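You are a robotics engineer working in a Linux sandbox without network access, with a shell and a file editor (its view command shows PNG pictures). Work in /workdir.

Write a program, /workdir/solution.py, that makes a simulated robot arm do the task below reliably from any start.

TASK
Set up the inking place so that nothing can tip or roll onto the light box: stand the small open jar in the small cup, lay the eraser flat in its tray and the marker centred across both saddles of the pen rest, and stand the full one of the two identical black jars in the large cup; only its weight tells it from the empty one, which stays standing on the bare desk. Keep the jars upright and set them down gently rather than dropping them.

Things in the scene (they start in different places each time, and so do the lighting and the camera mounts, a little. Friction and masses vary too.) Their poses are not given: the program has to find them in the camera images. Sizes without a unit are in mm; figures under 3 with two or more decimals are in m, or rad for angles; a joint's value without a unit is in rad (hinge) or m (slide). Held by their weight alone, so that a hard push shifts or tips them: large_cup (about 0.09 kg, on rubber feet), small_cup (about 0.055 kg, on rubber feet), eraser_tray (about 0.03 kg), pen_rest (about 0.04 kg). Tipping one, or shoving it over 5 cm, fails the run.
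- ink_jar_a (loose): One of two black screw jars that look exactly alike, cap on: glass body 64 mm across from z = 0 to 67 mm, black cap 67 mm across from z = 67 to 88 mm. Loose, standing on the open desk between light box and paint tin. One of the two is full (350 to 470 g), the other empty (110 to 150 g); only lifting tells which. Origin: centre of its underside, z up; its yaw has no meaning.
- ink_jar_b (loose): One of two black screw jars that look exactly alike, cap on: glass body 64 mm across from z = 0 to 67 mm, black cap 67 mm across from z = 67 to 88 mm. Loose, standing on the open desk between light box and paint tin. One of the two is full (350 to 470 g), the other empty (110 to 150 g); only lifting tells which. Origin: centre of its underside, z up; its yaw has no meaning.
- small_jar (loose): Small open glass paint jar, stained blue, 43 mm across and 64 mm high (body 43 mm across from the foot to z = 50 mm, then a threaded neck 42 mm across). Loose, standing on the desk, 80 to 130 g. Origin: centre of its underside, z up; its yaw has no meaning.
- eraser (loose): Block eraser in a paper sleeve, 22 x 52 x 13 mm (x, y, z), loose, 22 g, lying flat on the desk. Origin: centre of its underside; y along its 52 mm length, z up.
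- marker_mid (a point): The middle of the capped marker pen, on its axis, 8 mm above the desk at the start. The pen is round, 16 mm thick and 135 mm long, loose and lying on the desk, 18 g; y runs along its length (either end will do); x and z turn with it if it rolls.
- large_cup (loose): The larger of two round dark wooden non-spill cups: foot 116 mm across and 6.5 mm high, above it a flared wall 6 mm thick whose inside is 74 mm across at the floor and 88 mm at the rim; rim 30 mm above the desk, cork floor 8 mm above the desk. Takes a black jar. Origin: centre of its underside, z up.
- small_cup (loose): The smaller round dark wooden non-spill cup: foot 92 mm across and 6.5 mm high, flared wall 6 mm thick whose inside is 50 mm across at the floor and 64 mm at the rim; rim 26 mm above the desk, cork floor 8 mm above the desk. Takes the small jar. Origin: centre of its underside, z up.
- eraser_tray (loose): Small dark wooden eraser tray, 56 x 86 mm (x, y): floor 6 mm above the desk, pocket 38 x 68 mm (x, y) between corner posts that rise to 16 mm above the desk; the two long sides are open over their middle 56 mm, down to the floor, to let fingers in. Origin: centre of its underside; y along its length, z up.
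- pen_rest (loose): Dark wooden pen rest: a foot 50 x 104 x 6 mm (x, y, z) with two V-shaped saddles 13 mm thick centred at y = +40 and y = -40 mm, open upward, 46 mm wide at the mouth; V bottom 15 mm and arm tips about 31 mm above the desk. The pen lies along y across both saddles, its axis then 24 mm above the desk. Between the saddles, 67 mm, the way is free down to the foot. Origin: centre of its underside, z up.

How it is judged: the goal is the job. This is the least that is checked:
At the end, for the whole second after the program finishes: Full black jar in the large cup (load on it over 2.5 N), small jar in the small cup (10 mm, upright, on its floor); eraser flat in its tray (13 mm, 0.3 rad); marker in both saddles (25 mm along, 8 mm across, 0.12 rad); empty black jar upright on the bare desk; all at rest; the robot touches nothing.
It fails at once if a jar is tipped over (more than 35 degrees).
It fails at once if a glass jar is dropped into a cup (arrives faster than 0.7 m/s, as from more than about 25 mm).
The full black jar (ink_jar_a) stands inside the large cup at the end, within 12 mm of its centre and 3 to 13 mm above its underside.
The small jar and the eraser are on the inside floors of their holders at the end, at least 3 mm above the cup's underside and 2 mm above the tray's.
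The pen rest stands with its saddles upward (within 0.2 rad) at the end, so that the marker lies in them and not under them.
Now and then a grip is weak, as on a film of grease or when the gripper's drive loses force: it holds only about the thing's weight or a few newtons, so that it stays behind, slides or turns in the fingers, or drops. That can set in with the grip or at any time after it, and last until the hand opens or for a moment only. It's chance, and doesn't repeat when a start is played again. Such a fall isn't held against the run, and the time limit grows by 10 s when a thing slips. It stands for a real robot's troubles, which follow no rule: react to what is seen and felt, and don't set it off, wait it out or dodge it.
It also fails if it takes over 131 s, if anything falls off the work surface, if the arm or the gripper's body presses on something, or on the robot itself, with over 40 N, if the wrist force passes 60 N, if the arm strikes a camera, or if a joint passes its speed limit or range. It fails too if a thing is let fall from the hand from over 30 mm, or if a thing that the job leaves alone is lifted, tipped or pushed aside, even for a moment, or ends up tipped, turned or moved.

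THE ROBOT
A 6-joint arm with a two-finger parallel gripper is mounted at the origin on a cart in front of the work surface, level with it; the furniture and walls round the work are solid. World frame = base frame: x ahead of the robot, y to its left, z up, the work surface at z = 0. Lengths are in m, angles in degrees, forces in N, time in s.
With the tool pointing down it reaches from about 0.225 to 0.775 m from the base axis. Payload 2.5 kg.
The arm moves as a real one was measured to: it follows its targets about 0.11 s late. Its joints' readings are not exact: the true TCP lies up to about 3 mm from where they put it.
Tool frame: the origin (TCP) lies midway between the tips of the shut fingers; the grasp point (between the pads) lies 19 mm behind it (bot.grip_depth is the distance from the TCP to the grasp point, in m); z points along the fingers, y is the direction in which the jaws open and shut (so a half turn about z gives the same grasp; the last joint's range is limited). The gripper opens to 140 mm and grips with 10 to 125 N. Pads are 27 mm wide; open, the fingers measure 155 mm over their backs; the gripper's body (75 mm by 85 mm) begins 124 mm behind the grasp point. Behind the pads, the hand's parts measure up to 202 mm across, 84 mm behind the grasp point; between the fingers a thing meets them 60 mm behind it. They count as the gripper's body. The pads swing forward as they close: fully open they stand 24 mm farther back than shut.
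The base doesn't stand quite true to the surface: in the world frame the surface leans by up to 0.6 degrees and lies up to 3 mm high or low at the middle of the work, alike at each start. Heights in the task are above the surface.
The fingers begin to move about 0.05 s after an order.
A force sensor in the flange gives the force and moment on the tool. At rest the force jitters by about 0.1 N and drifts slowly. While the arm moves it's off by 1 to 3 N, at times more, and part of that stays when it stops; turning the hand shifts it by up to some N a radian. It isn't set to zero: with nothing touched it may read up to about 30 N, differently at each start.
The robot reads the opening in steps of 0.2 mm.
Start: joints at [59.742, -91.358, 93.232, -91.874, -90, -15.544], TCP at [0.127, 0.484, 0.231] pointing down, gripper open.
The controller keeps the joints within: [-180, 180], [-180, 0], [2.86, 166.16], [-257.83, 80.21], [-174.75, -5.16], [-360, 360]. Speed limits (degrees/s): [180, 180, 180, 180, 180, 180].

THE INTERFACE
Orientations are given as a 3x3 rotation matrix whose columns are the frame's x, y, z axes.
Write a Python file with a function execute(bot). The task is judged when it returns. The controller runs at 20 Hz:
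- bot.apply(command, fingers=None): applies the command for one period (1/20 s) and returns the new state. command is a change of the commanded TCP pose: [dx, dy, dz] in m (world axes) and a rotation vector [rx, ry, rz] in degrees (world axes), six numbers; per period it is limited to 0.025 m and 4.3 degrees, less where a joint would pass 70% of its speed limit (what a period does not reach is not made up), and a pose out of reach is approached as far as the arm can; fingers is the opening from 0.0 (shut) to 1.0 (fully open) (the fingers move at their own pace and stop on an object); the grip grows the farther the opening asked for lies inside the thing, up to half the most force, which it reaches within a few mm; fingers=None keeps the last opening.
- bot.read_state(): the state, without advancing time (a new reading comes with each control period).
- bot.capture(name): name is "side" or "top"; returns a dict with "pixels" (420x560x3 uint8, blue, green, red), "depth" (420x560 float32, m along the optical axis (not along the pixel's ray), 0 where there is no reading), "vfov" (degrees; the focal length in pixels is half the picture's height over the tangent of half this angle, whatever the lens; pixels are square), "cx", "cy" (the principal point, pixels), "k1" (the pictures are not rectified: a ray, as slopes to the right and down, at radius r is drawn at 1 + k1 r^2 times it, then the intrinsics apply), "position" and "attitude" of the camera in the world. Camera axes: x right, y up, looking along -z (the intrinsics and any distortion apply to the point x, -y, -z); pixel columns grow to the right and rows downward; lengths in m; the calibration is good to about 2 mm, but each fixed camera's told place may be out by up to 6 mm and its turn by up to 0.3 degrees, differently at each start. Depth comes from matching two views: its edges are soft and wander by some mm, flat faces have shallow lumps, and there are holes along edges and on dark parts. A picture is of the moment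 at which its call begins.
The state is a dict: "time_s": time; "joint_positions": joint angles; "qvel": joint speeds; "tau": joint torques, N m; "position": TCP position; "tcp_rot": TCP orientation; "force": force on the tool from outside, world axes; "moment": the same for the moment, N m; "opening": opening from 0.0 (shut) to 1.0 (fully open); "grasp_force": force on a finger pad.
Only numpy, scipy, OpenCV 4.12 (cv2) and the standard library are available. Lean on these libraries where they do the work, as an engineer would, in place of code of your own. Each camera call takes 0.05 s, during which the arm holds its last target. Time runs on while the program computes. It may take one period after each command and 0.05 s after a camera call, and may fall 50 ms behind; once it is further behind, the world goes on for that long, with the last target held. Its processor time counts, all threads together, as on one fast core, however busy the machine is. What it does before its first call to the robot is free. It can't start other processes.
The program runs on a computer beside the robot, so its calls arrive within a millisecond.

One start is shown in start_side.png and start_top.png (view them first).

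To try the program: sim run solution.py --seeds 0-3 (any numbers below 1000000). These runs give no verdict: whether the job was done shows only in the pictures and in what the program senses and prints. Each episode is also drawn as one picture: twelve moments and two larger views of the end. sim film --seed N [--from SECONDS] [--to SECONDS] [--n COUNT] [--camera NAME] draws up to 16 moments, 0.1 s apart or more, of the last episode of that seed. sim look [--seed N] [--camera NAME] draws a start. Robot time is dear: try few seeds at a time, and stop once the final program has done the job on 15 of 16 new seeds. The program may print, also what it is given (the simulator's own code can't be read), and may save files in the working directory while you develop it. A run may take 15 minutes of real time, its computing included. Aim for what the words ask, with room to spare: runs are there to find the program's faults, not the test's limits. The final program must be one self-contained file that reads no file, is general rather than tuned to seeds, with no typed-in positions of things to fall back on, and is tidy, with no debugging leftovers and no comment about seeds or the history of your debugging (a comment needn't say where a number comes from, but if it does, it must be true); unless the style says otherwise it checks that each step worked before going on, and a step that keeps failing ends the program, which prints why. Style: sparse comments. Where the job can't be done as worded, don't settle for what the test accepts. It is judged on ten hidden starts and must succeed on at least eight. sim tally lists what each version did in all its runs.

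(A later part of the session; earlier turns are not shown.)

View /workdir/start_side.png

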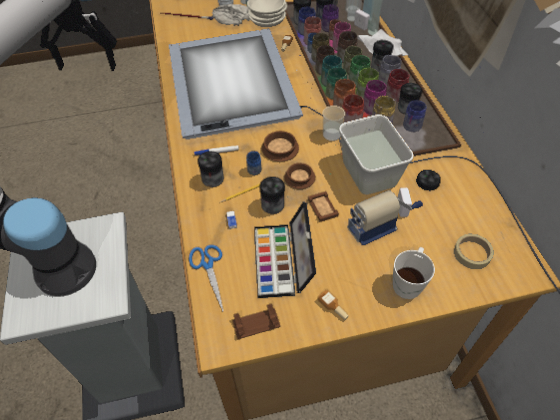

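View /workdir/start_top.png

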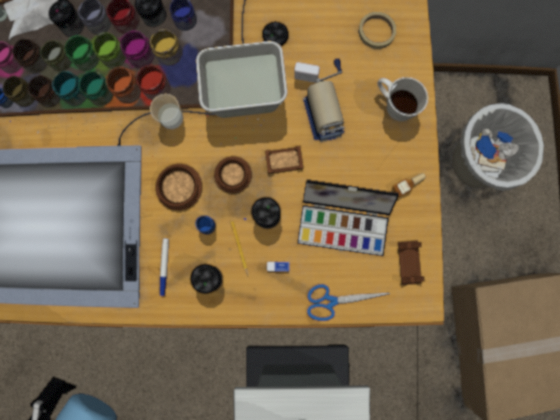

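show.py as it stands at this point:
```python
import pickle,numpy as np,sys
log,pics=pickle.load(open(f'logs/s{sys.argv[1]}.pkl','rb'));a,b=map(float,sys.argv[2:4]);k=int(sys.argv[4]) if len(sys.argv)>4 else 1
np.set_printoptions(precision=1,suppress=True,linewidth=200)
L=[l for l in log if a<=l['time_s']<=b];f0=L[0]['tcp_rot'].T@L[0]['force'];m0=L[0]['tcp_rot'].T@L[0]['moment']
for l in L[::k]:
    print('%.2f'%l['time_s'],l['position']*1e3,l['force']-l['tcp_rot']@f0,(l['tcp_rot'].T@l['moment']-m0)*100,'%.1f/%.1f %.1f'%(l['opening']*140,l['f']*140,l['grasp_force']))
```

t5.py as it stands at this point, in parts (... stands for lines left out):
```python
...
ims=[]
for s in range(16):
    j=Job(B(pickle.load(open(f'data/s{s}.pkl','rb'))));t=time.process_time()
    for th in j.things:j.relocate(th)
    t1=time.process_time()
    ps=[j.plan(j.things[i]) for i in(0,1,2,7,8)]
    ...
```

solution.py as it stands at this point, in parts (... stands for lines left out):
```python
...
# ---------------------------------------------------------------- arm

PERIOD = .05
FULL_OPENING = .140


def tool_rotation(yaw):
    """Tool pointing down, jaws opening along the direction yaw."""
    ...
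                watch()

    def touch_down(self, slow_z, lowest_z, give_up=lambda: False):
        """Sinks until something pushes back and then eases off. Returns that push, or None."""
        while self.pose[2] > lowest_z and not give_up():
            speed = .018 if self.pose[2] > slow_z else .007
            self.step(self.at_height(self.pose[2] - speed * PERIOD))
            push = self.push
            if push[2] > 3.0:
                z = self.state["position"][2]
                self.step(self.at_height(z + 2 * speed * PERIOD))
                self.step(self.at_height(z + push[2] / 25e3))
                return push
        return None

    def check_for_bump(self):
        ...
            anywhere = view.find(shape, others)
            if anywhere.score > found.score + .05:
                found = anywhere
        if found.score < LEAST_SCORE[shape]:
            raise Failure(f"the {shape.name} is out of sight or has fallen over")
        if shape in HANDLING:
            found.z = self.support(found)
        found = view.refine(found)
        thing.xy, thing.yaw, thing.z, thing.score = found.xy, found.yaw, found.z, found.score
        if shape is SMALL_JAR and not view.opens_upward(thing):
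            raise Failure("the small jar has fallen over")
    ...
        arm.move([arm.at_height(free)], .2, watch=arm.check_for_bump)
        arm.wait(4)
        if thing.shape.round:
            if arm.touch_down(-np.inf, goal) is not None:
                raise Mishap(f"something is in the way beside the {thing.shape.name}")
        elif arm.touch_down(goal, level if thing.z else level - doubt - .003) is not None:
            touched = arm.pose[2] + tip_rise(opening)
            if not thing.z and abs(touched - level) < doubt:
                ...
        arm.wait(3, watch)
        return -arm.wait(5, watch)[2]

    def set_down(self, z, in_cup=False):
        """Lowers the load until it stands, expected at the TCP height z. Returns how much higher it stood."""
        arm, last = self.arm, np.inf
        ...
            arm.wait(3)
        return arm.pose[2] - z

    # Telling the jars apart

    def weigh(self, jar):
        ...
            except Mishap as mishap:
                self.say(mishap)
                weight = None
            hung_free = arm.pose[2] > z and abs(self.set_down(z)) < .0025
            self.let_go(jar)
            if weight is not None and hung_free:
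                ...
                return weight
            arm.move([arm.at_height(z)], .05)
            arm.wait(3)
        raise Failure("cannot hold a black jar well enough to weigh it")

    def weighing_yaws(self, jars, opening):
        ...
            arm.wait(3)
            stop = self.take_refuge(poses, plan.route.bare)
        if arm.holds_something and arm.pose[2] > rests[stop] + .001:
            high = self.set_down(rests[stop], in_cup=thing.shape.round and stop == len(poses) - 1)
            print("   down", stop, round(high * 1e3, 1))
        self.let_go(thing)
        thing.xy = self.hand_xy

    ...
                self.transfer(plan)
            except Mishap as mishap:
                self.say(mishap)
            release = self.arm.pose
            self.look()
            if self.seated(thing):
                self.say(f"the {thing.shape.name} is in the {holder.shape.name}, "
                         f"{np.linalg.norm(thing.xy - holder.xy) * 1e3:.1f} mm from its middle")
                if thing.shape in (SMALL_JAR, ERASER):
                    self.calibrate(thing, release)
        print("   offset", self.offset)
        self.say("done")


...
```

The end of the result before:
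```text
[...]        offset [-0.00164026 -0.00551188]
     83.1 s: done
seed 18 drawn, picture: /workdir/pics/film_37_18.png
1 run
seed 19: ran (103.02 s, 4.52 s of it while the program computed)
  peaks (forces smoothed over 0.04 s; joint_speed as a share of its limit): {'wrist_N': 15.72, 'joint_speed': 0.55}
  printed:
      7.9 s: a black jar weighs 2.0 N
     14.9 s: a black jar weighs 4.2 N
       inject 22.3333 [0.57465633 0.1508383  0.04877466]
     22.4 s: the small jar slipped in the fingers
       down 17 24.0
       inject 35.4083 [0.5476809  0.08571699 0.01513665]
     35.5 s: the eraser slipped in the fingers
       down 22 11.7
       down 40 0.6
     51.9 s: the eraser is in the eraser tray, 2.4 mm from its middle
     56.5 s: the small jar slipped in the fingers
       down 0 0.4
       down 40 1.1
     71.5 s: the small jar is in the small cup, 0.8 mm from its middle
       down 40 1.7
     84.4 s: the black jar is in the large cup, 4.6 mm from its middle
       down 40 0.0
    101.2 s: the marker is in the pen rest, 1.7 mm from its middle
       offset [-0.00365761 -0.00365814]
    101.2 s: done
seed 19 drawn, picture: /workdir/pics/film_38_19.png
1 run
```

```bash
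cd /workdir; python3 show.py 18 25.0 26.7; echo; python3 show.py 18 37.3 38.9; cat > t11.py <<'E'
import pickle,numpy as np
np.set_printoptions(precision=1,suppress=True)
for s in list(range(7,10))+list(range(11,20)):
    log,_=pickle.load(open(f'logs/s{s}.pkl','rb'));F=np.array([l['force'] for l in log]);o=[]
    for i in range(8,len(log)-2):
        l=log[i]
        if l['grasp_force']>40 and l['opening']>.2 and l['c'][2]<0 and log[i+1]['c'][2]>0 and l['position'][0]>.6:
            o.append('%d %s %s'%(l['opening']*140,F[i]-np.median(F[i-6:i-1],0),F[i+1]-np.median(F[i-6:i-1],0)))
    print(s,*o)
E
python3 t11.py
```

View /workdir/pics/film_37_18.png

```text
25.01 [688.9  47.9  47.7] [-0.  0.  0.] [0. 0. 0.] 39.3/35.0 61.5
25.06 [688.9  47.9  46.8] [-0.   0.1 -0.5] [-1.2  1.  -1.1] 39.3/35.0 61.5
25.11 [688.9  47.9  45.8] [-0.5  0.1 -0.9] [-0.9  0.8 -1.7] 39.3/35.0 61.5
25.16 [688.9  47.9  44.9] [-0.4  0.4  0.2] [ 0.3  0.6 -1.7] 39.3/35.0 61.5
25.21 [688.9  47.9  44. ] [-0.9  0.2 -0.3] [-0.2  0.8 -3.2] 39.3/35.0 61.5
25.26 [688.9  47.9  43.1] [-0.6  0.9 -0.2] [ 0.3  0.8 -1.2] 39.3/35.0 61.5
25.31 [688.9  47.9  42.2] [-1.1  1.  -0.4] [-0.1  0.1 -1.4] 39.3/35.0 61.5
25.36 [688.9  47.9  41.3] [-0.9  0.5 -0.4] [ 0.7  0.2 -2.9] 39.3/35.0 61.5
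25.41 [688.9  47.9  40.5] [-1.6  0.7 -0.7] [-1.   0.9 -3.1] 39.3/35.0 61.5
25.46 [688.9  47.9  39.6] [-1.  -0.1 -0.4] [-0.6  0.6 -3.4] 39.3/35.0 61.5
25.51 [688.9  47.9  38.7] [-0.9  0.3 -0.2] [ 0.4  0.8 -3. ] 39.3/35.0 61.5
25.56 [688.9  47.9  37.8] [-0.8  0.2 -0.7] [-0.7  0.6 -3.5] 39.3/35.0 61.5
25.61 [688.9  47.9  37. ] [-1.4  0.1 -0.4] [-0.7 -0.1 -4. ] 39.3/35.0 61.5
25.66 [688.9  47.9  36.5] [-0.7  0.4  0. ] [-0.3  0.7 -3.3] 39.3/35.0 61.5
25.71 [688.9  47.9  36.1] [-0.8  0.2  0.6] [ 1.4 -0.1 -2.5] 39.3/35.0 61.5
25.76 [688.9  47.9  35.7] [-0.5  0.9  0.3] [ 0.8 -0.1 -2. ] 39.3/35.0 61.5
25.81 [688.9  47.9  35.4] [-0.9  0.3  0. ] [ 0.8  0.5 -2.2] 39.3/35.0 61.5
25.86 [688.9  47.9  35.1] [-1.7  0.2  4.9] [ -6.9 -38.8  -1.9] 39.3/35.0 61.9
25.91 [689.   47.9  35.1] [-2.2 -0.1  5.3] [ -9.3 -50.9  -2.5] 39.3/35.0 62.0
25.96 [689.   47.9  35.2] [-0.5  0.3 -0.3] [-0.2 -1.2 -0.8] 39.3/35.0 61.5
26.01 [689.   47.9  35.3] [-0.4 -0.1 -0.3] [ 0.3  0.7 -1.1] 39.3/37.0 61.5
26.06 [688.9  47.9  35.2] [-0.4  0.4 -0.1] [ 0.2  0.8 -1.1] 39.3/39.0 61.5
26.11 [688.9  47.9  35.2] [-0.7  0.  -0.1] [-0.1 -0.1 -1.4] 39.5/41.0 57.2
26.16 [688.9  47.9  35.2] [-0.8  0.3  0.2] [ 0.7  0.7 -2.6] 41.2/43.0 22.2
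26.21 [688.9  47.9  35.2] [-0.9  0.1  0.8] [ 0.7  0.2 -2.4] 43.0/45.0 0.0
26.26 [689.   47.9  35.3] [-1.   0.6  0.8] [ 0.5  0.8 -2.8] 45.0/47.0 0.0
26.31 [689.   47.9  35.3] [-0.8  0.4  0.8] [ 0.9  0.1 -2.4] 47.0/47.0 0.0
26.36 [689.   47.9  35.3] [-0.5  0.1  0.7] [ 0.9 -0.1 -2.4] 47.0/47.0 0.0
26.41 [689.   47.9  35.3] [-0.9  0.   0.9] [ 0.2  0.2 -2.9] 47.0/47.0 0.0
26.46 [689.   47.9  35.3] [-0.8  0.3  0.8] [ 0.8 -1.  -2.3] 47.0/53.0 0.0
26.51 [689.   47.9  35.3] [-0.8  0.4  0.9] [ 0.5  0.5 -2.5] 52.6/59.0 0.0
26.56 [689.   47.9  35.3] [-0.8  0.3  0.6] [ 0.3  0.7 -3. ] 58.6/61.0 0.0
26.61 [689.   47.9  35.3] [-1.  -0.   0.7] [ 1.  -0.  -2.9] 60.9/61.0 0.0
26.66 [689.   47.9  35.3] [-1.1  0.2  0.5] [ 0.7  0.8 -2.6] 60.9/61.0 0.0

37.31 [676.4 163.7  56.5] [-0.  0.  0.] [0. 0. 0.] 64.6/58.0 63.7
37.36 [676.4 163.7  55.6] [-0.8 -0.  -0.7] [ 0.4  0.2 -0.6] 64.6/58.0 63.7
37.41 [676.4 163.7  54.7] [-0.8 -0.  -0.5] [ 0.6  0.6 -1.1] 64.6/58.0 63.7
37.46 [676.4 163.7  53.8] [-0.5 -0.7 -1.3] [-0.9  0.9 -2.3] 64.6/58.0 63.7
37.51 [676.4 163.7  52.9] [-0.9 -0.4 -0.5] [ 0.6  0.3 -2.3] 64.6/58.0 63.7
37.56 [676.4 163.7  52. ] [-0.9 -1.  -0.3] [ 0.6  0.1 -2.8] 64.6/58.0 63.7
37.61 [676.4 163.7  51.1] [-0.5 -0.8 -0.8] [-3.9  5.3 -2.2] 64.6/58.0 63.7
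37.66 [676.4 163.7  50.2] [-0.7 -1.2 -0.8] [-11.1  16.6  -2.5] 64.6/58.0 63.7
37.71 [676.4 163.6  49.3] [-0.7 -1.1 -1.1] [-10.9  14.4  -1.8] 64.6/58.0 63.7
37.76 [676.5 163.6  48.4] [-0.6 -1.2 -1. ] [-12.2  13.8  -3.3] 64.6/58.0 63.7
37.81 [676.4 163.6  47.5] [-0.7 -1.3 -0.5] [-11.   13.   -2.1] 64.6/58.0 63.7
37.86 [676.4 163.6  46.6] [-1.  -1.1 -0.5] [-10.8  13.   -5.6] 64.6/58.0 63.7
37.91 [676.4 163.6  45.7] [-1.5 -1.  -1. ] [-11.7  13.1  -4.6] 64.6/58.0 63.7
37.96 [676.4 163.6  45. ] [-1.4 -0.8 -1.2] [-11.   13.   -3.4] 64.6/58.0 63.7
38.01 [676.4 163.6  44.5] [-1.  -1.  -1.1] [-10.9  12.9  -2.3] 64.6/58.0 63.7
38.06 [676.4 163.6  44.1] [-1.  -0.3 -0.8] [-11.   12.7  -2.4] 64.6/58.0 63.7
38.11 [676.4 163.6  43.7] [-0.7 -0.2 -0.5] [-10.8  12.8  -0.6] 64.6/58.0 63.7
38.16 [676.4 163.6  43.4] [-0.5 -0.  -0.1] [-12.4  13.4  -0.4] 64.6/58.0 63.8
38.21 [676.6 163.6  43.3] [-1.1 -0.6  4.8] [-35.7 -18.5  -0.4] 64.6/58.0 64.0
38.26 [676.7 163.6  43.2] [-2.  -1.   6.4] [-46.5 -38.6   0.3] 64.6/58.0 64.2
38.31 [676.6 163.6  43.3] [-0.7 -0.4  0.8] [-18.6  -5.3  -0.9] 64.6/58.0 63.8
38.36 [676.6 163.6  43.3] [-0.6 -0.7  1.4] [-19.7   4.8  -0.6] 64.6/60.0 63.8
38.41 [676.6 163.6  43.3] [-0.6 -1.   2. ] [-22.8   0.3  -0.9] 64.6/62.0 63.8
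38.46 [676.6 163.6  43.3] [-0.9 -0.6  2.1] [-23.1  -0.8  -0.5] 64.6/64.0 63.8
38.51 [676.6 163.6  43.3] [-0.7 -1.   1.7] [-24.3  -1.   -0. ] 64.6/66.0 63.8
38.56 [676.5 163.7  43.1] [-0.7  0.  -0.5] [-2.1  7.9 -0.9] 66.1/68.0 9.3
38.61 [676.6 163.7  43.3] [-0.6 -0.2  3.3] [-0.4  1.8  0.1] 67.9/70.0 0.0
38.66 [676.7 163.7  43.4] [-0.7  0.   3.5] [-1.8  1.4 -0.7] 69.9/71.0 0.0
38.71 [676.7 163.7  43.5] [-0.7  0.2  3.4] [ 0.4  0.6 -0.5] 70.9/71.0 0.0
38.76 [676.7 163.7  43.5] [-0.7  0.4  3.5] [-0.6  1.  -1. ] 71.0/71.0 0.0
38.81 [676.7 163.7  43.5] [-0.4 -0.3  3.5] [-0.8  1.  -1.3] 71.0/71.0 0.0
38.86 [676.7 163.7  43.5] [-0.4 -0.2  3.4] [ 0.2  0.5 -0.3] 71.0/77.0 0.0
7 63 [-1.9 -0.5  6.2] [-4.1 -1.1 11.6] 63 [-0.2 -0.2  0.8] [ 0.1 -0.5  0.9] 63 [-2.1 -0.1  8.4] [-2.8 -0.6 10.9] 39 [-1.9 -0.   6.3] [-3.   0.1  7.5]
8 39 [-1.9 -0.4  6.7] [-1.8 -0.5  7.6] 63 [-2.1 -0.8  4. ] [-1.5 -0.4  5.2]
9 38 [-0.7 -0.6  4.8] [-1.5  0.   5.3] 65 [-1.1 -0.2  4.2] [-1.   0.1  5.2]
11 39 [-1.9  0.   6.5] [-2.2 -0.1  7.3] 64 [-1.4  0.1  5.2] [-2.3 -0.1  6.5]
12 38 [-0.9  0.2  4.9] [-1.8 -0.1  6.7] 63 [-1.3  0.3  4.8] [-1.4 -0.1  5.4]
13 40 [-1.9  0.   7.2] [-2.1 -0.3  8. ] 64 [-1.8  0.   4.7] [-1.8 -0.   6.2]
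14 39 [-1.7 -0.3  5.8] [-2.2 -0.4  7.4] 63 [0.5 1.1 0.1] [0.1 0.5 0. ] 63 [-0.8 -0.1  5.6] [-0.9 -0.3  6.5]
15 38 [-1.  -0.3  4. ] [-1.1 -0.4  5.1] 64 [-1.4 -0.   4.8] [-1.8 -0.2  6.4]
16 64 [-1.3 -0.5  5. ] [-1.7 -0.5  7.1] 39 [-1.3  0.1  5.2] [-2.   0.1  7. ]
17 64 [-0.6  0.6  6. ] [-1.1  1.   7.7] 38 [-1.3 -0.1  4.4] [-1.9 -0.1  5.8]
18 39 [-0.9 -0.   4.9] [-1.4 -0.3  5.3] 64 [-0.1  0.2  5.8] [-1.  -0.2  7.4]
19 38 [-2.4 -0.5  6.1] [-2.8 -0.7  6.9] 63 [-1.9 -0.3  4.6] [-3.3 -0.4  6.9]
```

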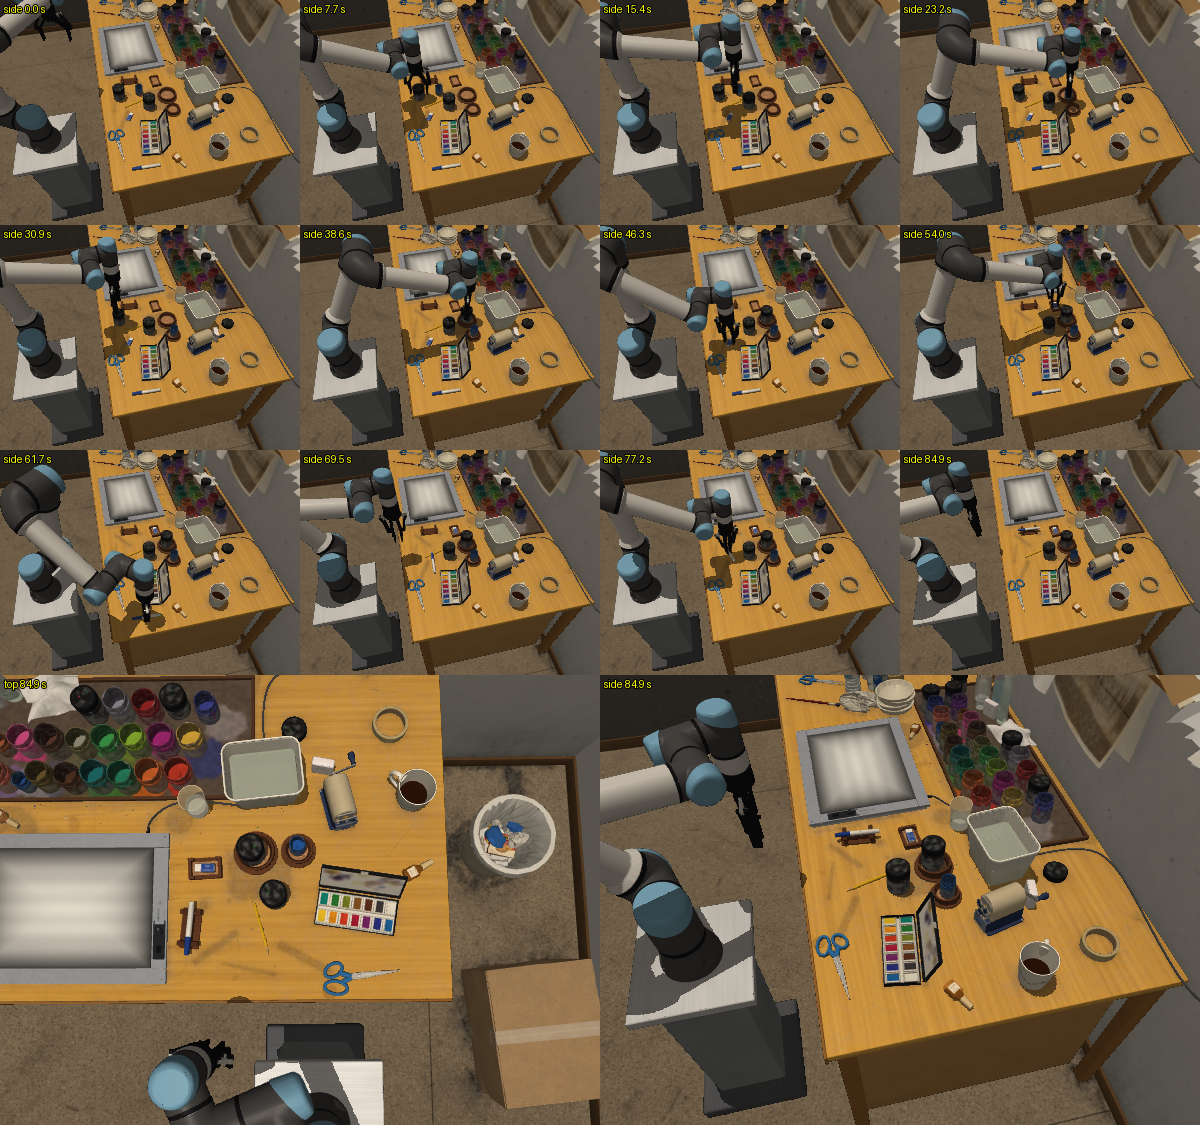

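```bash
cd /workdir; python3 - <<'E'
s=open('solution.py').read()
def R(a,b):
    global s
    assert s.count(a)==1,(s.count(a),a)
    s=s.replace(a,b)
a=s.index("    def set_down");b=s.index("    # Telling the jars apart")
s=s[:a]+'''    def set_down(self, z):
        """Lowers the load until it stands, expected at the TCP height z. Returns how much higher it stood."""
        arm, last = self.arm, np.inf
        for _ in range(ATTEMPTS):
            arm.wait(3)
            touched = arm.touch_down(z + .004, z - .005, give_up=lambda: not arm.holds_something)
            high = arm.pose[2] - z
            if not touched or high < .003 or last - high < .001:  # an early touch has to repeat to be believed
                break
            last = high
            arm.move([arm.at_height(arm.pose[2] + .001)], .02, blend=.1)
        return high

'''+s[b:]
R('''Returns that push, or None."""''','''Returns whether it touched."""''')
R('''            push = self.push
            if push[2] > 3.0:''','''            push = self.push[2]
            if push > 3.0:''')
R('''z + push[2] / 25e3))
                return push
        return None''','''z + push / CONTACT_STIFFNESS))
                return True
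        return False''')
R("FULL_OPENING = .140\n","FULL_OPENING = .140\nCONTACT_STIFFNESS = 25e3\n")
R("goal) is not None:","goal):");R("- .003) is not None:","- .003):")
R('''            high = self.set_down(rests[stop], in_cup=thing.shape.round and stop == len(poses) - 1)
            print("   down", stop, round(high * 1e3, 1))
''','''            self.set_down(rests[stop])
''')
R('''        print("   offset", self.offset)\n''','')
R("hung_free = arm.pose[2] > z and","hung_free = arm.pose[2] > z + .0005 and")
R('''raise Failure("cannot hold a black''','''raise Mishap("cannot hold a black''')
a=s.index("    def look(");b=s.index("        if found.score < LEAST_SCORE[shape]:\n            raise Failure(f\"the")
s=s[:a]+'''    def look(self, moved=None):
        """Parks the arm out of the camera's way and finds everything again."""
        park = np.array([PARK_X, .24 if self.arm.pose[1] > -.1 else -.26])
        self.rise_and_cross(park, self.arm.pose[3], self.arm.opening)
        self.view = View(self.pictures(), self.view)
        for thing in sorted(self.things, key=lambda t: (t.shape in HANDLING, t is moved)):
            self.relocate(thing, moved)

    def relocate(self, thing, moved):
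        shape, view = thing.shape, self.view
        others = [t for t in self.things if t not in (thing, moved) and (t.shape in HANDLING) == (shape in HANDLING)]
        found = view.find(shape, others, near=None if thing is moved else thing.xy)
        if found.score < LEAST_SCORE[shape]:
            found = view.find(shape, others)
'''+s[b:]
R('''thing.z, thing.score = found.xy, found.yaw, found.z, found.score''','''thing.z = found.xy, found.yaw, found.z''')
R('''            release = self.arm.pose
            self.look()''','''            release = self.arm.pose
            self.look(thing)''')
open('solution.py','w').write(s)
E
cat solution.py; sed -i 's/j.relocate(th)/j.relocate(th,th)/' t5.py; python3 t5.py | head -3; awk 'length>120' solution.py
```

```text
"""Sets up the inking place: jars into their cups, eraser into its tray, marker onto its rest."""
from collections import deque
from dataclasses import dataclass
from functools import cached_property

import cv2
import numpy as np
from scipy import ndimage
from scipy.spatial.transform import Rotation

cv2.setNumThreads(1)


class Failure(Exception):
    """The job cannot go on."""


class Mishap(Exception):
    """A step went wrong in a way that another try may mend."""


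def unit(angle):
    return np.array([np.cos(angle), np.sin(angle)])


def rot2(angle):
    c, s = unit(angle)
    return np.array([[c, -s], [s, c]])


def half_turn_diff(a, b):
    return (a - b + np.pi / 2) % np.pi - np.pi / 2


# ---------------------------------------------------------------- shapes

def prism(outline, z0, z1):
    return np.vstack([np.c_[outline, np.full(len(outline), z)] for z in (z0, z1)])


def cylinder(diameter, z0, z1):
    return prism(unit(np.linspace(0, 2 * np.pi, 40, endpoint=False)).T * diameter / 2, z0, z1)


def box(length, width, z0, z1, shift=0.0):
    corners = np.array([[1, 1], [1, -1], [-1, -1], [-1, 1]]) * [length / 2, width / 2]
    return prism(corners + [shift, 0], z0, z1)


@dataclass(frozen=True, eq=False)
class Shape:
    """Convex parts with their length along x; `hole` is a cork floor; `seen` the height of the outline."""
    name: str
    colour: str
    parts: tuple
    seen: float
    round: bool = False
    hole: np.ndarray = None

    @property
    def height(self):
        return max(p[:, 2].max() for p in self.parts)

    @property
    def radius(self):
        return max(np.hypot(p[:, 0], p[:, 1]).max() for p in self.parts)


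BLACK_JAR = Shape("black jar", "dull", (cylinder(.064, 0, .067), cylinder(.067, .067, .088)), .075, True)
SMALL_JAR = Shape("small jar", "pale", (cylinder(.043, 0, .064),), .035, True)
ERASER = Shape("eraser", "pale", (box(.052, .022, 0, .013),), .010)
MARKER = Shape("marker", "pale", (box(.135, .016, .005, .011),), .008)
LARGE_CUP = Shape("large cup", "wood", (cylinder(.116, 0, .0065), cylinder(.100, .029, .030)), .008, True,
                  cylinder(.074, .008, .008))
SMALL_CUP = Shape("small cup", "wood", (cylinder(.092, 0, .0065), cylinder(.076, .025, .026)), .008, True,
                  cylinder(.050, .008, .008))
TRAY = Shape("eraser tray", "wood",
             (box(.086, .056, 0, .006), box(.009, .056, 0, .016, .0385), box(.009, .056, 0, .016, -.0385)),
             .008, hole=box(.068, .044, .008, .008))
REST = Shape("pen rest", "wood",
             (box(.104, .050, 0, .006), box(.013, .052, 0, .031, .04), box(.013, .052, 0, .031, -.04)), .008)

LEAST_SCORE = {BLACK_JAR: .45, SMALL_JAR: .45, ERASER: .5, MARKER: .42,
               LARGE_CUP: .25, SMALL_CUP: .25, TRAY: .3, REST: .45}


@dataclass(frozen=True)
class Handling:
    holder: Shape
    width: float    # between the pads
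    squeeze: float  # how far inside the thing the fingers are sent
    grip_z: float   # TCP above the thing's underside
    seat_z: float   # the underside above the desk, once in the holder


HANDLING = {
    BLACK_JAR: Handling(LARGE_CUP, .067, .009, .034, .008),
    SMALL_JAR: Handling(SMALL_CUP, .043, .008, .027, .008),
    ERASER: Handling(TRAY, .022, .007, .0015, .006),
    MARKER: Handling(REST, .016, .007, .0015, .016),
}
FULL_WEIGHT = 2.5
FIRM_GRIP = 40
CARRY_GAP = .014
ATTEMPTS = 4
YAWS = np.radians(np.arange(0, 180, 7.5))


@dataclass(eq=False)
class Thing:
    shape: Shape
    xy: np.ndarray
    yaw: float = 0.0
    z: float = 0.0
    score: float = 0.0

    def place(self, points):
        return np.c_[points[:, :2] @ rot2(self.yaw).T + self.xy, points[:, 2] + self.z]


# ---------------------------------------------------------------- vision

class Grid:
    """A raster on the desk, rows along x and columns along y."""

    def __init__(self, low, high, step):
        self.low, self.step = np.asarray(low, float), step
        self.size = tuple(np.round((np.asarray(high) - self.low) / step).astype(int) + 1)
        self.xy = self.low + step * np.moveaxis(np.indices(self.size), 0, -1)

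    @classmethod
    def around(cls, centre, radius, step):
        half = np.ceil(radius / step) * step
        return cls(np.asarray(centre) - half, np.asarray(centre) + half, step)

    def cell(self, xy):
        index = np.round((np.asarray(xy) - self.low) / self.step).astype(int)
        return tuple(np.moveaxis(np.clip(index, 0, np.array(self.size) - 1), -1, 0))

    def polygon(self, points):
        cells = ((points[:, :2] - self.low) / self.step)[:, ::-1]
        hull = cv2.convexHull(np.round(cells * 16).astype(np.int32))
        return cv2.fillConvexPoly(np.zeros(self.size, np.uint8), hull, 1, cv2.LINE_8, 4) > 0

    def outline(self, thing, flatten=lambda points: points):
        mask = np.any([self.polygon(flatten(thing.place(p))) for p in thing.shape.parts], axis=0)
        if thing.shape.hole is not None:
            mask &= ~self.polygon(flatten(thing.place(thing.shape.hole)))
        return mask


DESK = Grid((.15, -.60), (.90, .60), .003)
REACH = (.24, .775)
PARK_X = .21
CLEAR_OF_ARM = PARK_X + .11


def ramp(values, low, high):
    return np.clip((values - low) / (high - low), 0, 1).astype(np.float32)


def grow(mask, cells):
    return cv2.dilate(mask.astype(np.uint8), disc(cells)) > 0


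def disc(cells):
    return cv2.getStructuringElement(cv2.MORPH_ELLIPSE, (2 * int(cells) + 1,) * 2)


def distance_to(mask):
    return cv2.distanceTransform((~mask).astype(np.uint8), cv2.DIST_L2, 3) * DESK.step


class View:
    """Averaged top pictures as heights above the desk and colour classes, in the camera's idea of x and y."""

    def __init__(self, shots, first=None):
        self.camera = camera = shots[0]
        self.focal = camera["depth"].shape[0] / 2 / np.tan(np.radians(camera["vfov"]) / 2)
        self.rays = first.rays if first else self.pixel_rays()
        depths = np.array([s["depth"] for s in shots])
        count = (depths > 0).sum(0)
        nearest = ndimage.distance_transform_edt(count == 0, return_distances=False, return_indices=True)
        depth = cv2.medianBlur((depths.sum(0) / np.maximum(count, 1)).astype(np.float32)[tuple(nearest)], 3)
        self.points = camera["position"] + self.rays * depth[..., None]
        self.plane = first.plane if first else self.fit_desk()
        height = (self.points[..., 2] - self.desk_z(self.points[..., :2])).astype(np.float32)
        self.height = height

        # Colour ratios against the bare desk are the same in light and in shadow.
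        pixels = cv2.GaussianBlur(np.mean([s["pixels"] for s in shots], 0, np.float32), (0, 0), .5) + 4
        bare = (abs(height) < .003) & (self.points[..., 0] > REACH[0])
        tone = np.log(pixels / np.median(pixels[bare][::7], 0))
        blueness, redness = tone[..., 0] - tone[..., 1], tone[..., 2] - tone[..., 1]
        self.unlike_desk = (blueness > .4) | (blueness < -.15)
        in_reach = np.linalg.norm(self.points[..., :2], axis=-1) < REACH[1]
        wood = np.median(redness[in_reach & (redness > .04) & (height > .004) & (height < .035)])
        self.colours = {
            "wood": ramp(redness, .22 * wood, .8 * wood),
            "dull": ramp(blueness, .12, .32) * ramp(-tone[..., 2], .3, .6),
            "pale": ramp(blueness, .25, .55),
            "blue": ramp(blueness, .55, .95),
        }

    def pixel_rays(self):
        rows, columns = np.indices(self.camera["depth"].shape)
        drawn = np.stack([columns - self.camera["cx"], rows - self.camera["cy"]], -1) / self.focal
        slope = drawn
        for _ in range(8):
            slope = drawn / (1 + self.camera["k1"] * (slope ** 2).sum(-1, keepdims=True))
        return np.dstack([slope * [1, -1], -np.ones(rows.shape)]) @ self.camera["attitude"].T

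    def fit_desk(self):
        points = self.points[::2, ::2].reshape(-1, 3)
        points = points[(abs(points[:, 2]) < .02) & (points[:, 0] > REACH[0])
                        & (np.hypot(points[:, 0], points[:, 1]) < REACH[1] + .1)]
        design = np.c_[points[:, :2], np.ones(len(points))]
        plane = np.array([0, 0, np.median(points[:, 2])])
        for band in (.008, .005, .003, .002, .002):
            near = abs(design @ plane - points[:, 2]) < band
            plane = np.linalg.lstsq(design[near], points[near, 2], rcond=None)[0]
        return plane

    def desk_z(self, xy):
        return np.asarray(xy) @ self.plane[:2] + self.plane[2]

    def sample(self, image, grid, z):
        """The image as it falls on a level z above the desk."""
        local = (np.dstack([grid.xy, self.desk_z(grid.xy) + z]) - self.camera["position"]) @ self.camera["attitude"]
        slope = local[..., :2] * [1, -1] / -local[..., 2:]
        slope *= 1 + self.camera["k1"] * (slope ** 2).sum(-1, keepdims=True)
        pixel = slope * self.focal + [self.camera["cx"], self.camera["cy"]]
        return cv2.remap(image, pixel.astype(np.float32), None, cv2.INTER_LINEAR)

    def flatten(self, points, z):
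        """Slides points along their lines of sight to the level z."""
        eye = self.camera["position"]
        above = eye[2] - self.desk_z(points[0, :2])
        return eye[:2] + (points[:, :2] - eye[:2]) * ((above - z) / (above - points[:, 2:]))

    def evidence(self, shape):
        colour, height = self.colours[shape.colour], self.height
        if shape is BLACK_JAR:
            return colour * ramp(height, .06, .075) * ramp(-height, -.12, -.105)
        if shape is SMALL_JAR:
            return self.colours["blue"] * ramp(height, .008, .018)
        if shape.colour == "pale":
            narrow = colour - cv2.morphologyEx(colour, cv2.MORPH_OPEN, disc(8))
            return narrow * ramp(height, .003, .008) * ramp(-height, -.075, -.06)
        if shape is REST:  # bridges the marker lying on it
            return np.maximum(colour, cv2.morphologyEx(colour, cv2.MORPH_CLOSE, disc(6)) * ramp(height, .016, .02))
        return colour

    def find(self, shape, others=(), near=None, within=.03):
        """The best match of the shape in reach, away from the others; its score is inside less surround."""
        grid = DESK if near is None else Grid.around(near, within + shape.radius + .015, DESK.step)
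        evidence = self.sample(self.evidence(shape), grid, shape.seen)
        for other in others:
            evidence[grow(grid.outline(other, lambda p: self.flatten(p, shape.seen)), 1)] = 0
        reach = np.linalg.norm(grid.xy, axis=-1)
        allowed = (reach > REACH[0]) & (reach < REACH[1])
        if near is not None:
            allowed &= np.linalg.norm(grid.xy - near, axis=-1) < within
        if shape in (ERASER, MARKER):  # both are partly blue
            blue = self.sample(self.colours["blue"] * ramp(self.height, .005, .009), grid, shape.seen)
            allowed &= cv2.dilate(cv2.blur(blue, (3, 3)), disc(.6 * shape.radius / grid.step)) > .6
        stamp = Grid.around((0, 0), shape.radius + .012, grid.step)
        best = Thing(shape, np.zeros(2), score=-1.0)
        for yaw in [0.0] if shape.round else np.radians(np.arange(0, 180, 6)):
            inside = stamp.outline(Thing(shape, np.zeros(2), yaw))
            surround = grow(inside, 4) & ~grow(inside, 1)
            kernel = (inside / inside.sum() - surround / surround.sum()).astype(np.float32)
            score = np.where(allowed, cv2.filter2D(evidence, -1, kernel, borderType=cv2.BORDER_CONSTANT), -1)
            cell = np.unravel_index(score.argmax(), score.shape)
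            if score[cell] > best.score:
                best = Thing(shape, grid.xy[cell], yaw, score=float(score[cell]))
        return best

    def refine(self, thing):
        """Fits the thing's silhouette, as this camera sees it, to its colour class."""
        shape, level, step, slack = thing.shape, thing.z + thing.shape.seen, .00075, 12
        stamp = Grid.around(thing.xy, shape.radius + .016, step)
        grid = Grid(stamp.low - slack * step, stamp.xy[-1, -1] + slack * step, step)
        colour = self.sample(self.colours[shape.colour], grid, level)
        best = (-np.inf,)
        for yaw in [0.0] if shape.round else thing.yaw + np.radians(np.arange(-7, 7.1, 1)):
            inside = stamp.outline(Thing(shape, thing.xy, yaw, thing.z), lambda p: self.flatten(p, level))
            soft = inside.astype(np.float32)
            edges = cv2.GaussianBlur(soft, (0, 0), 3) - cv2.GaussianBlur(soft, (0, 0), 8)
            score = cv2.matchTemplate(colour, edges / np.linalg.norm(edges), cv2.TM_CCORR)
            if score.max() > best[0]:
                weight = np.maximum(score - .98 * score.max(), 0) + 1e-9
                best = score.max(), yaw, (np.array(ndimage.center_of_mass(weight)) - slack) * step
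        return Thing(shape, thing.xy + best[2], best[1], thing.z, thing.score)

    def top_of(self, thing):
        """Median height over the middle of the thing."""
        grid = Grid.around(thing.xy, thing.shape.radius, .002)
        middle = ndimage.binary_erosion(grid.outline(thing), iterations=2)
        return float(np.median(self.sample(self.height, grid, thing.z + thing.shape.height)[middle]))

    def opens_upward(self, jar):
        grid = Grid.around(jar.xy, jar.shape.radius, .002)
        height = self.sample(self.height, grid, jar.z + jar.shape.seen)
        radius = np.linalg.norm(grid.xy - jar.xy, axis=-1) / jar.shape.radius
        return np.median(height[radius < .35]) < np.median(height[(radius > .65) & (radius < 1)])

    @cached_property
    def relief(self):
        """Highest point over each cell of the desk, without the parked arm. Thin things show by their colour."""
        height = np.where(self.unlike_desk & (self.height > 0), np.maximum(self.height, .008), self.height)
        raised = (height > .0065) & (height < .2) & (self.points[..., 0] > CLEAR_OF_ARM)
        relief = np.zeros(DESK.size, np.float32)
        np.maximum.at(relief, DESK.cell(self.points[raised][:, :2]), height[raised])
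        return cv2.morphologyEx(relief, cv2.MORPH_CLOSE, disc(1))

    @cached_property
    def edge_distance(self):
        return distance_to(self.sample(self.height, DESK, 0) < -.03)


# ---------------------------------------------------------------- arm

PERIOD = .05
FULL_OPENING = .140
CONTACT_STIFFNESS = 25e3


def tool_rotation(yaw):
    """Tool pointing down, jaws opening along the direction yaw."""
    c, s = unit(yaw)
    return np.array([[-s, c, 0], [c, s, 0], [0, 0, -1]])


def nearest_yaw(yaw, to):
    """The equivalent jaw direction that needs the least turning and stays within the wrist's range."""
    yaw = to + half_turn_diff(yaw, to)
    return yaw - np.sign(yaw) * np.pi if abs(yaw) > 2.7 else yaw


def tip_rise(opening):
    """How far the open fingertips stand behind the TCP."""
    return .1 * (1 - np.sqrt(1 - (opening / .2 - .05) ** 2))


class Arm:
    """Moves the hand through poses (x, y, z, yaw) in the robot's frame."""

    def __init__(self, bot):
        self.bot = bot
        self.state = bot.read_state()
< truncated lines 352-555 >
...ening: float
    route: Route
    risk: float


class Job:
    """Things are kept in the camera's x and y, with heights above the desk."""

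    def __init__(self, bot):
        self.bot, self.arm = bot, Arm(bot)
        self.view = View(self.pictures())
        self.things = []
        for shape in (BLACK_JAR, BLACK_JAR, SMALL_JAR, LARGE_CUP, SMALL_CUP, REST, TRAY, MARKER, ERASER):
            thing = self.view.find(shape, self.things)
            if thing.score < LEAST_SCORE[shape]:
                raise Failure(f"cannot find the {shape.name}")
            self.things.append(self.view.refine(thing))
        self.offset = np.zeros(2)
        self.centrings = []
        self.touches = []

    def say(self, text):
        print(f"{self.arm.state['time_s']:5.1f} s: {text}")

    def the(self, shape):
        return next(thing for thing in self.things if thing.shape is shape)

    def holder_of(self, thing):
        return self.the(HANDLING[thing.shape].holder)

    # From the camera's frame to the robot's

    def desk_z(self, xy):
        """The desk's height: the slope that the camera sees, levelled by touches."""
        if not self.touches:
            return self.view.desk_z(xy) - self.view.desk_z(np.mean([t.xy for t in self.things], 0))
        errors = [z - self.view.desk_z(at) for at, z in self.touches]
        weights = [1 / (np.sum((at - xy) ** 2) + .001) for at, _ in self.touches]
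        return self.view.desk_z(xy) + np.average(errors, weights=weights)

    def calibrate(self, thing, release):
        """A thing let go stands midway between the jaws, which gives the camera's offset along them."""
        axis = unit(release[3])
        trust = .5 if thing.shape is BLACK_JAR else 1  # held by its cap, it may hang askew
        self.centrings.append(trust * np.r_[axis, axis @ (release[:2] - thing.xy)])
        rows = np.vstack(self.centrings + [.08 * np.eye(2, 3)])
        self.offset = np.linalg.lstsq(rows[:, :2], rows[:, 2], rcond=None)[0]

    def robot_pose(self, xy, z, yaw):
        return np.r_[xy + self.offset, self.desk_z(xy) + z, yaw]

    @property
    def hand_xy(self):
        return self.arm.pose[:2] - self.offset

    # Looking

    def pictures(self):
        return [self.bot.capture("top") for _ in range(4)]

    def look(self, moved=None):
        """Parks the arm out of the camera's way and finds everything again."""
        park = np.array([PARK_X, .24 if self.arm.pose[1] > -.1 else -.26])
        self.rise_and_cross(park, self.arm.pose[3], self.arm.opening)
        self.view = View(self.pictures(), self.view)
        for thing in sorted(self.things, key=lambda t: (t.shape in HANDLING, t is moved)):
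            self.relocate(thing, moved)

    def relocate(self, thing, moved):
        shape, view = thing.shape, self.view
        others = [t for t in self.things if t not in (thing, moved) and (t.shape in HANDLING) == (shape in HANDLING)]
        found = view.find(shape, others, near=None if thing is moved else thing.xy)
        if found.score < LEAST_SCORE[shape]:
            found = view.find(shape, others)
        if found.score < LEAST_SCORE[shape]:
            raise Failure(f"the {shape.name} is out of sight or has fallen over")
        if shape in HANDLING:
            found.z = self.support(found)
        found = view.refine(found)
        thing.xy, thing.yaw, thing.z = found.xy, found.yaw, found.z
        if shape is SMALL_JAR and not view.opens_upward(thing):
            raise Failure("the small jar has fallen over")

    def support(self, thing):
        """Height of the thing's underside above the desk."""
        if thing.shape.round:
            in_cup = np.linalg.norm(thing.xy - self.holder_of(thing).xy) < .025
            return HANDLING[thing.shape].seat_z if in_cup else 0.0
        raised = self.view.top_of(thing) - .012
        return raised if raised > .0035 else 0.0

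    def seated(self, thing):
        shape, holder = thing.shape, self.holder_of(thing)
        along, across = (thing.xy - holder.xy) @ rot2(holder.yaw)
        turn = half_turn_diff(thing.yaw, holder.yaw)
        top = self.view.top_of(thing)
        if shape is BLACK_JAR:
            return np.hypot(along, across) < .0095 and top < .101
        if shape is SMALL_JAR:
            return np.hypot(along, across) < .007
        if shape is ERASER:
            return np.hypot(along, across) < .009 and abs(turn) < .2 and top < .0225
        return abs(along) < .010 and abs(across) < .005 and abs(turn) < .08 and .021 < top < .035

    # The empty hand

    def rise_and_cross(self, xy, yaw, opening):
        arm = self.arm
        line = np.linspace(np.r_[self.hand_xy, arm.pose[3]], np.r_[xy, yaw], 40)
        footprint = hand_underside(max(opening, arm.opening)) * [1, 1, 0]
        above = self.robot_pose(xy, max(Obstacles(self.view, self.things).floor(line, footprint).max() + .05, .13), yaw)

        def shape_hand():
            if arm.state["position"][2] > above[2] - .035:
                arm.opening = opening

        arm.move([arm.at_height(max(above[2], arm.pose[2])), above], .38, watch=shape_hand)
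        arm.settle()

    def reach(self, thing, yaw, opening):
        """Puts the open fingers round the thing. For a low one they feel for the desk."""
        arm, grip_z = self.arm, HANDLING[thing.shape].grip_z
        self.rise_and_cross(thing.xy, yaw, opening)
        desk = self.desk_z(thing.xy)
        level = desk + thing.z
        doubt = .004 if self.touches else .008
        goal = level + (grip_z if thing.shape.round else doubt + .001)
        beside = Obstacles(self.view, self.things, thing).floor(np.r_[thing.xy, yaw], hand_underside(opening))
        free = max(goal, desk + beside + .008, level + .018)
        arm.move([arm.at_height(free)], .2, watch=arm.check_for_bump)
        arm.wait(4)
        if thing.shape.round:
            if arm.touch_down(-np.inf, goal):
                raise Mishap(f"something is in the way beside the {thing.shape.name}")
        elif arm.touch_down(goal, level if thing.z else level - doubt - .003):
            touched = arm.pose[2] + tip_rise(opening)
            if not thing.z and abs(touched - level) < doubt:
                self.touches.append((thing.xy, touched))
            arm.move([arm.at_height(touched + grip_z)], .02, blend=.1)

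    # Holding

    def grip(self, thing):
        """Closes firmly on the thing and returns a watch that tells when it moves in the fingers."""
        arm, name, how = self.arm, thing.shape.name, HANDLING[thing.shape]
        for _ in range(ATTEMPTS):
            arm.tare()
            arm.set_opening(how.width - .003, .06)
            felt = arm.gap
            arm.set_opening(how.width - how.squeeze, .04)
            if abs(felt - how.width) > .005 or not arm.holds_something:
                raise Mishap(f"the fingers missed the {name}")
            if arm.state["grasp_force"] > FIRM_GRIP:
                break
            self.say(f"the grip on the {name} is weak")
            self.let_go(thing)
        else:
            raise Mishap(f"no firm grip on the {name}")
        gap, pressure = arm.gap, arm.state["grasp_force"]

        def watch():
            if abs(arm.gap - gap) > .0007 or arm.state["grasp_force"] < pressure - 8:
                raise Mishap(f"the {name} slipped in the fingers")
        return watch

    def let_go(self, thing):
        width = HANDLING[thing.shape].width
        self.arm.set_opening(width + .004, .04)
        self.arm.set_opening(width + (.018 if thing.shape.round else .011), .12)

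    def lift(self, z, watch):
        """Raises the load to the height z and returns its weight."""
        arm = self.arm
        arm.move([arm.at_height(z)], .05, blend=.25, watch=watch)
        arm.wait(3, watch)
        return -arm.wait(5, watch)[2]

    def set_down(self, z):
        """Lowers the load until it stands, expected at the TCP height z. Returns how much higher it stood."""
        arm, last = self.arm, np.inf
        for _ in range(ATTEMPTS):
            arm.wait(3)
            touched = arm.touch_down(z + .004, z - .005, give_up=lambda: not arm.holds_something)
            high = arm.pose[2] - z
            if not touched or high < .003 or last - high < .001:  # an early touch has to repeat to be believed
                break
            last = high
            arm.move([arm.at_height(arm.pose[2] + .001)], .02, blend=.1)
        return high

    # Telling the jars apart

    def weigh(self, jar):
        arm, z = self.arm, self.arm.pose[2]
        for _ in range(ATTEMPTS):
            try:
                weight = self.lift(z + .007, self.grip(jar))
            except Mishap as mishap:
                self.say(mishap)
                weight = None
            hung_free = arm.pose[2] > z + .0005 and abs(self.set_down(z)) < .0025
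            self.let_go(jar)
            if weight is not None and hung_free:
                weight += arm.wait(4)[2] / 2  # the sensor's zero is taken both before and after
                self.say(f"a black jar weighs {weight:.1f} N")
                return weight
            arm.move([arm.at_height(z)], .05)
            arm.wait(3)
        raise Mishap("cannot hold a black jar well enough to weigh it")

    def weighing_yaws(self, jars, opening):
        """Roomy grips that are nearly square to each other, so that together they give the whole offset."""
        z = HANDLING[BLACK_JAR].grip_z
        first, second = (np.minimum(Obstacles(self.view, self.things, jar).clearance(jar.xy, YAWS, z, opening), .025)
                         for jar in jars)
        merit = (first[:, None] + second + .03 * abs(np.sin(YAWS[:, None] - YAWS))
                 - .001 * abs(half_turn_diff(YAWS, self.arm.pose[3]))[:, None])
        return YAWS[list(np.unravel_index(merit.argmax(), merit.shape))]

    def find_full_jar(self):
        jars = sorted((t for t in self.things if t.shape is BLACK_JAR), key=lambda t: -t.xy[1])
        opening = HANDLING[BLACK_JAR].width + .035
        for _ in range(ATTEMPTS):
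            weights, releases = [], []
            try:
                for jar, yaw in zip(jars, self.weighing_yaws(jars, opening)):
                    self.reach(jar, nearest_yaw(yaw, self.arm.pose[3]), opening)
                    weights.append(self.weigh(jar))
                    releases.append(self.arm.pose)
            except Mishap as mishap:
                self.say(mishap)
            self.look()
            for jar, release in zip(jars, releases):
                self.calibrate(jar, release)
            if len(weights) == 2 and max(weights) > FULL_WEIGHT and np.ptp(weights) > 1.0:
                return jars[int(np.argmax(weights))]
        raise Failure("cannot tell the full jar from the empty one")

    # Putting things away

    def plan(self, thing):
        arm, how, holder = self.arm, HANDLING[thing.shape], self.holder_of(thing)
        obstacles = Obstacles(self.view, self.things, thing)

        def yaws(of):
            return YAWS if thing.shape.round else np.array([of.yaw + np.pi / 2])

        pick, opening, room = obstacles.roomiest(thing.xy, yaws(thing), thing.z + how.grip_z, how.width, arm.pose[3])
        pick = nearest_yaw(pick, arm.pose[3])
        drop = obstacles.roomiest(holder.xy, yaws(holder), how.seat_z + how.grip_z + .004, how.width, pick)[0]
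        route = obstacles.low_route(np.r_[thing.xy, pick], np.r_[holder.xy, nearest_yaw(drop, pick)], thing.shape)
        return Plan(thing, opening, route, route.hazard + 200 * max(.012 - room, 0))

    def transfer(self, plan):
        """Takes the thing to its holder, or after a slip to the nearest safe place, and lets go of it there."""
        arm, thing, how = self.arm, plan.thing, HANDLING[plan.thing.shape]
        poses = np.array([self.robot_pose(p[:2], p[2], p[3]) for p in plan.route.poses])
        self.reach(thing, poses[0, 3], plan.opening)
        grip_z = arm.pose[2] - self.desk_z(thing.xy) - thing.z if thing.shape.round else how.grip_z
        rests = np.array([self.desk_z(p[:2]) + grip_z for p in plan.route.poses])
        rests[0], rests[-1] = arm.pose[2], rests[-1] + how.seat_z
        stop = len(poses) - 1
        try:
            watch = self.grip(thing)
            weight = self.lift(max(poses[0, 2], arm.pose[2] + .01), watch)
            if thing.shape is BLACK_JAR and weight < FULL_WEIGHT:
                raise Mishap("the full jar did not come up with the hand")
            arm.move(poses[1:], .16, blend=.4, watch=lambda: (watch(), arm.check_for_bump()))
        except Mishap as mishap:
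            self.say(mishap)
            arm.wait(3)
            stop = self.take_refuge(poses, plan.route.bare)
        if arm.holds_something and arm.pose[2] > rests[stop] + .001:
            self.set_down(rests[stop])
        self.let_go(thing)
        thing.xy = self.hand_xy

    def take_refuge(self, poses, bare):
        """Carries a slipping load to the route's nearest end or bare spot, and returns its index."""
        arm = self.arm
        here = np.linalg.norm(poses[:, :2] - arm.pose[:2], axis=1).argmin()
        if not arm.holds_something or here == 0 or (bare[here] and here < len(poses) - 1):
            return here
        safe = np.r_[0, np.flatnonzero(bare), len(poses) - 1]
        stop = safe[abs(safe - here).argmin()]
        way = poses[np.linspace(here, stop, abs(stop - here) + 1).round().astype(int)]
        if stop != here:
            way = way + [0, 0, CARRY_GAP, 0]
        arm.move(way, .1)
        return stop

    def run(self):
        full = self.find_full_jar()
        tries = dict.fromkeys([full, self.the(SMALL_JAR), self.the(ERASER), self.the(MARKER)], 0)
        while pending := [thing for thing in tries if not self.seated(thing)]:
            plan = min(map(self.plan, pending), key=lambda p: p.risk)
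            thing, holder = plan.thing, self.holder_of(plan.thing)
            if tries[thing] == ATTEMPTS:
                raise Failure(f"cannot get the {thing.shape.name} into the {holder.shape.name}")
            tries[thing] += 1
            try:
                self.transfer(plan)
            except Mishap as mishap:
                self.say(mishap)
            release = self.arm.pose
            self.look(thing)
            if self.seated(thing):
                self.say(f"the {thing.shape.name} is in the {holder.shape.name}, "
                         f"{np.linalg.norm(thing.xy - holder.xy) * 1e3:.1f} mm from its middle")
                if thing.shape in (SMALL_JAR, ERASER):
                    self.calibrate(thing, release)
        self.say("done")


def execute(bot):
    try:
        Job(bot).run()
    except Failure as failure:
        print(f"Stopped: {failure}")
0 0.71 0.37 [(1.2, 89, 78), (1.2, 89, 78), (0.38, 65, 67), (3.5, 38, 77), (0.22, 44, 32)] []
1 0.76 0.34 [(0.91, 89, 78), (1.28, 89, 136), (0.93, 65, 67), (3.69, 38, 105), (0.28, 44, 32)] []
2 0.73 0.35 [(0.9, 89, 78), (1.08, 89, 131), (0.41, 65, 67), (3.83, 38, 104), (0.82, 44, 42)] []
```

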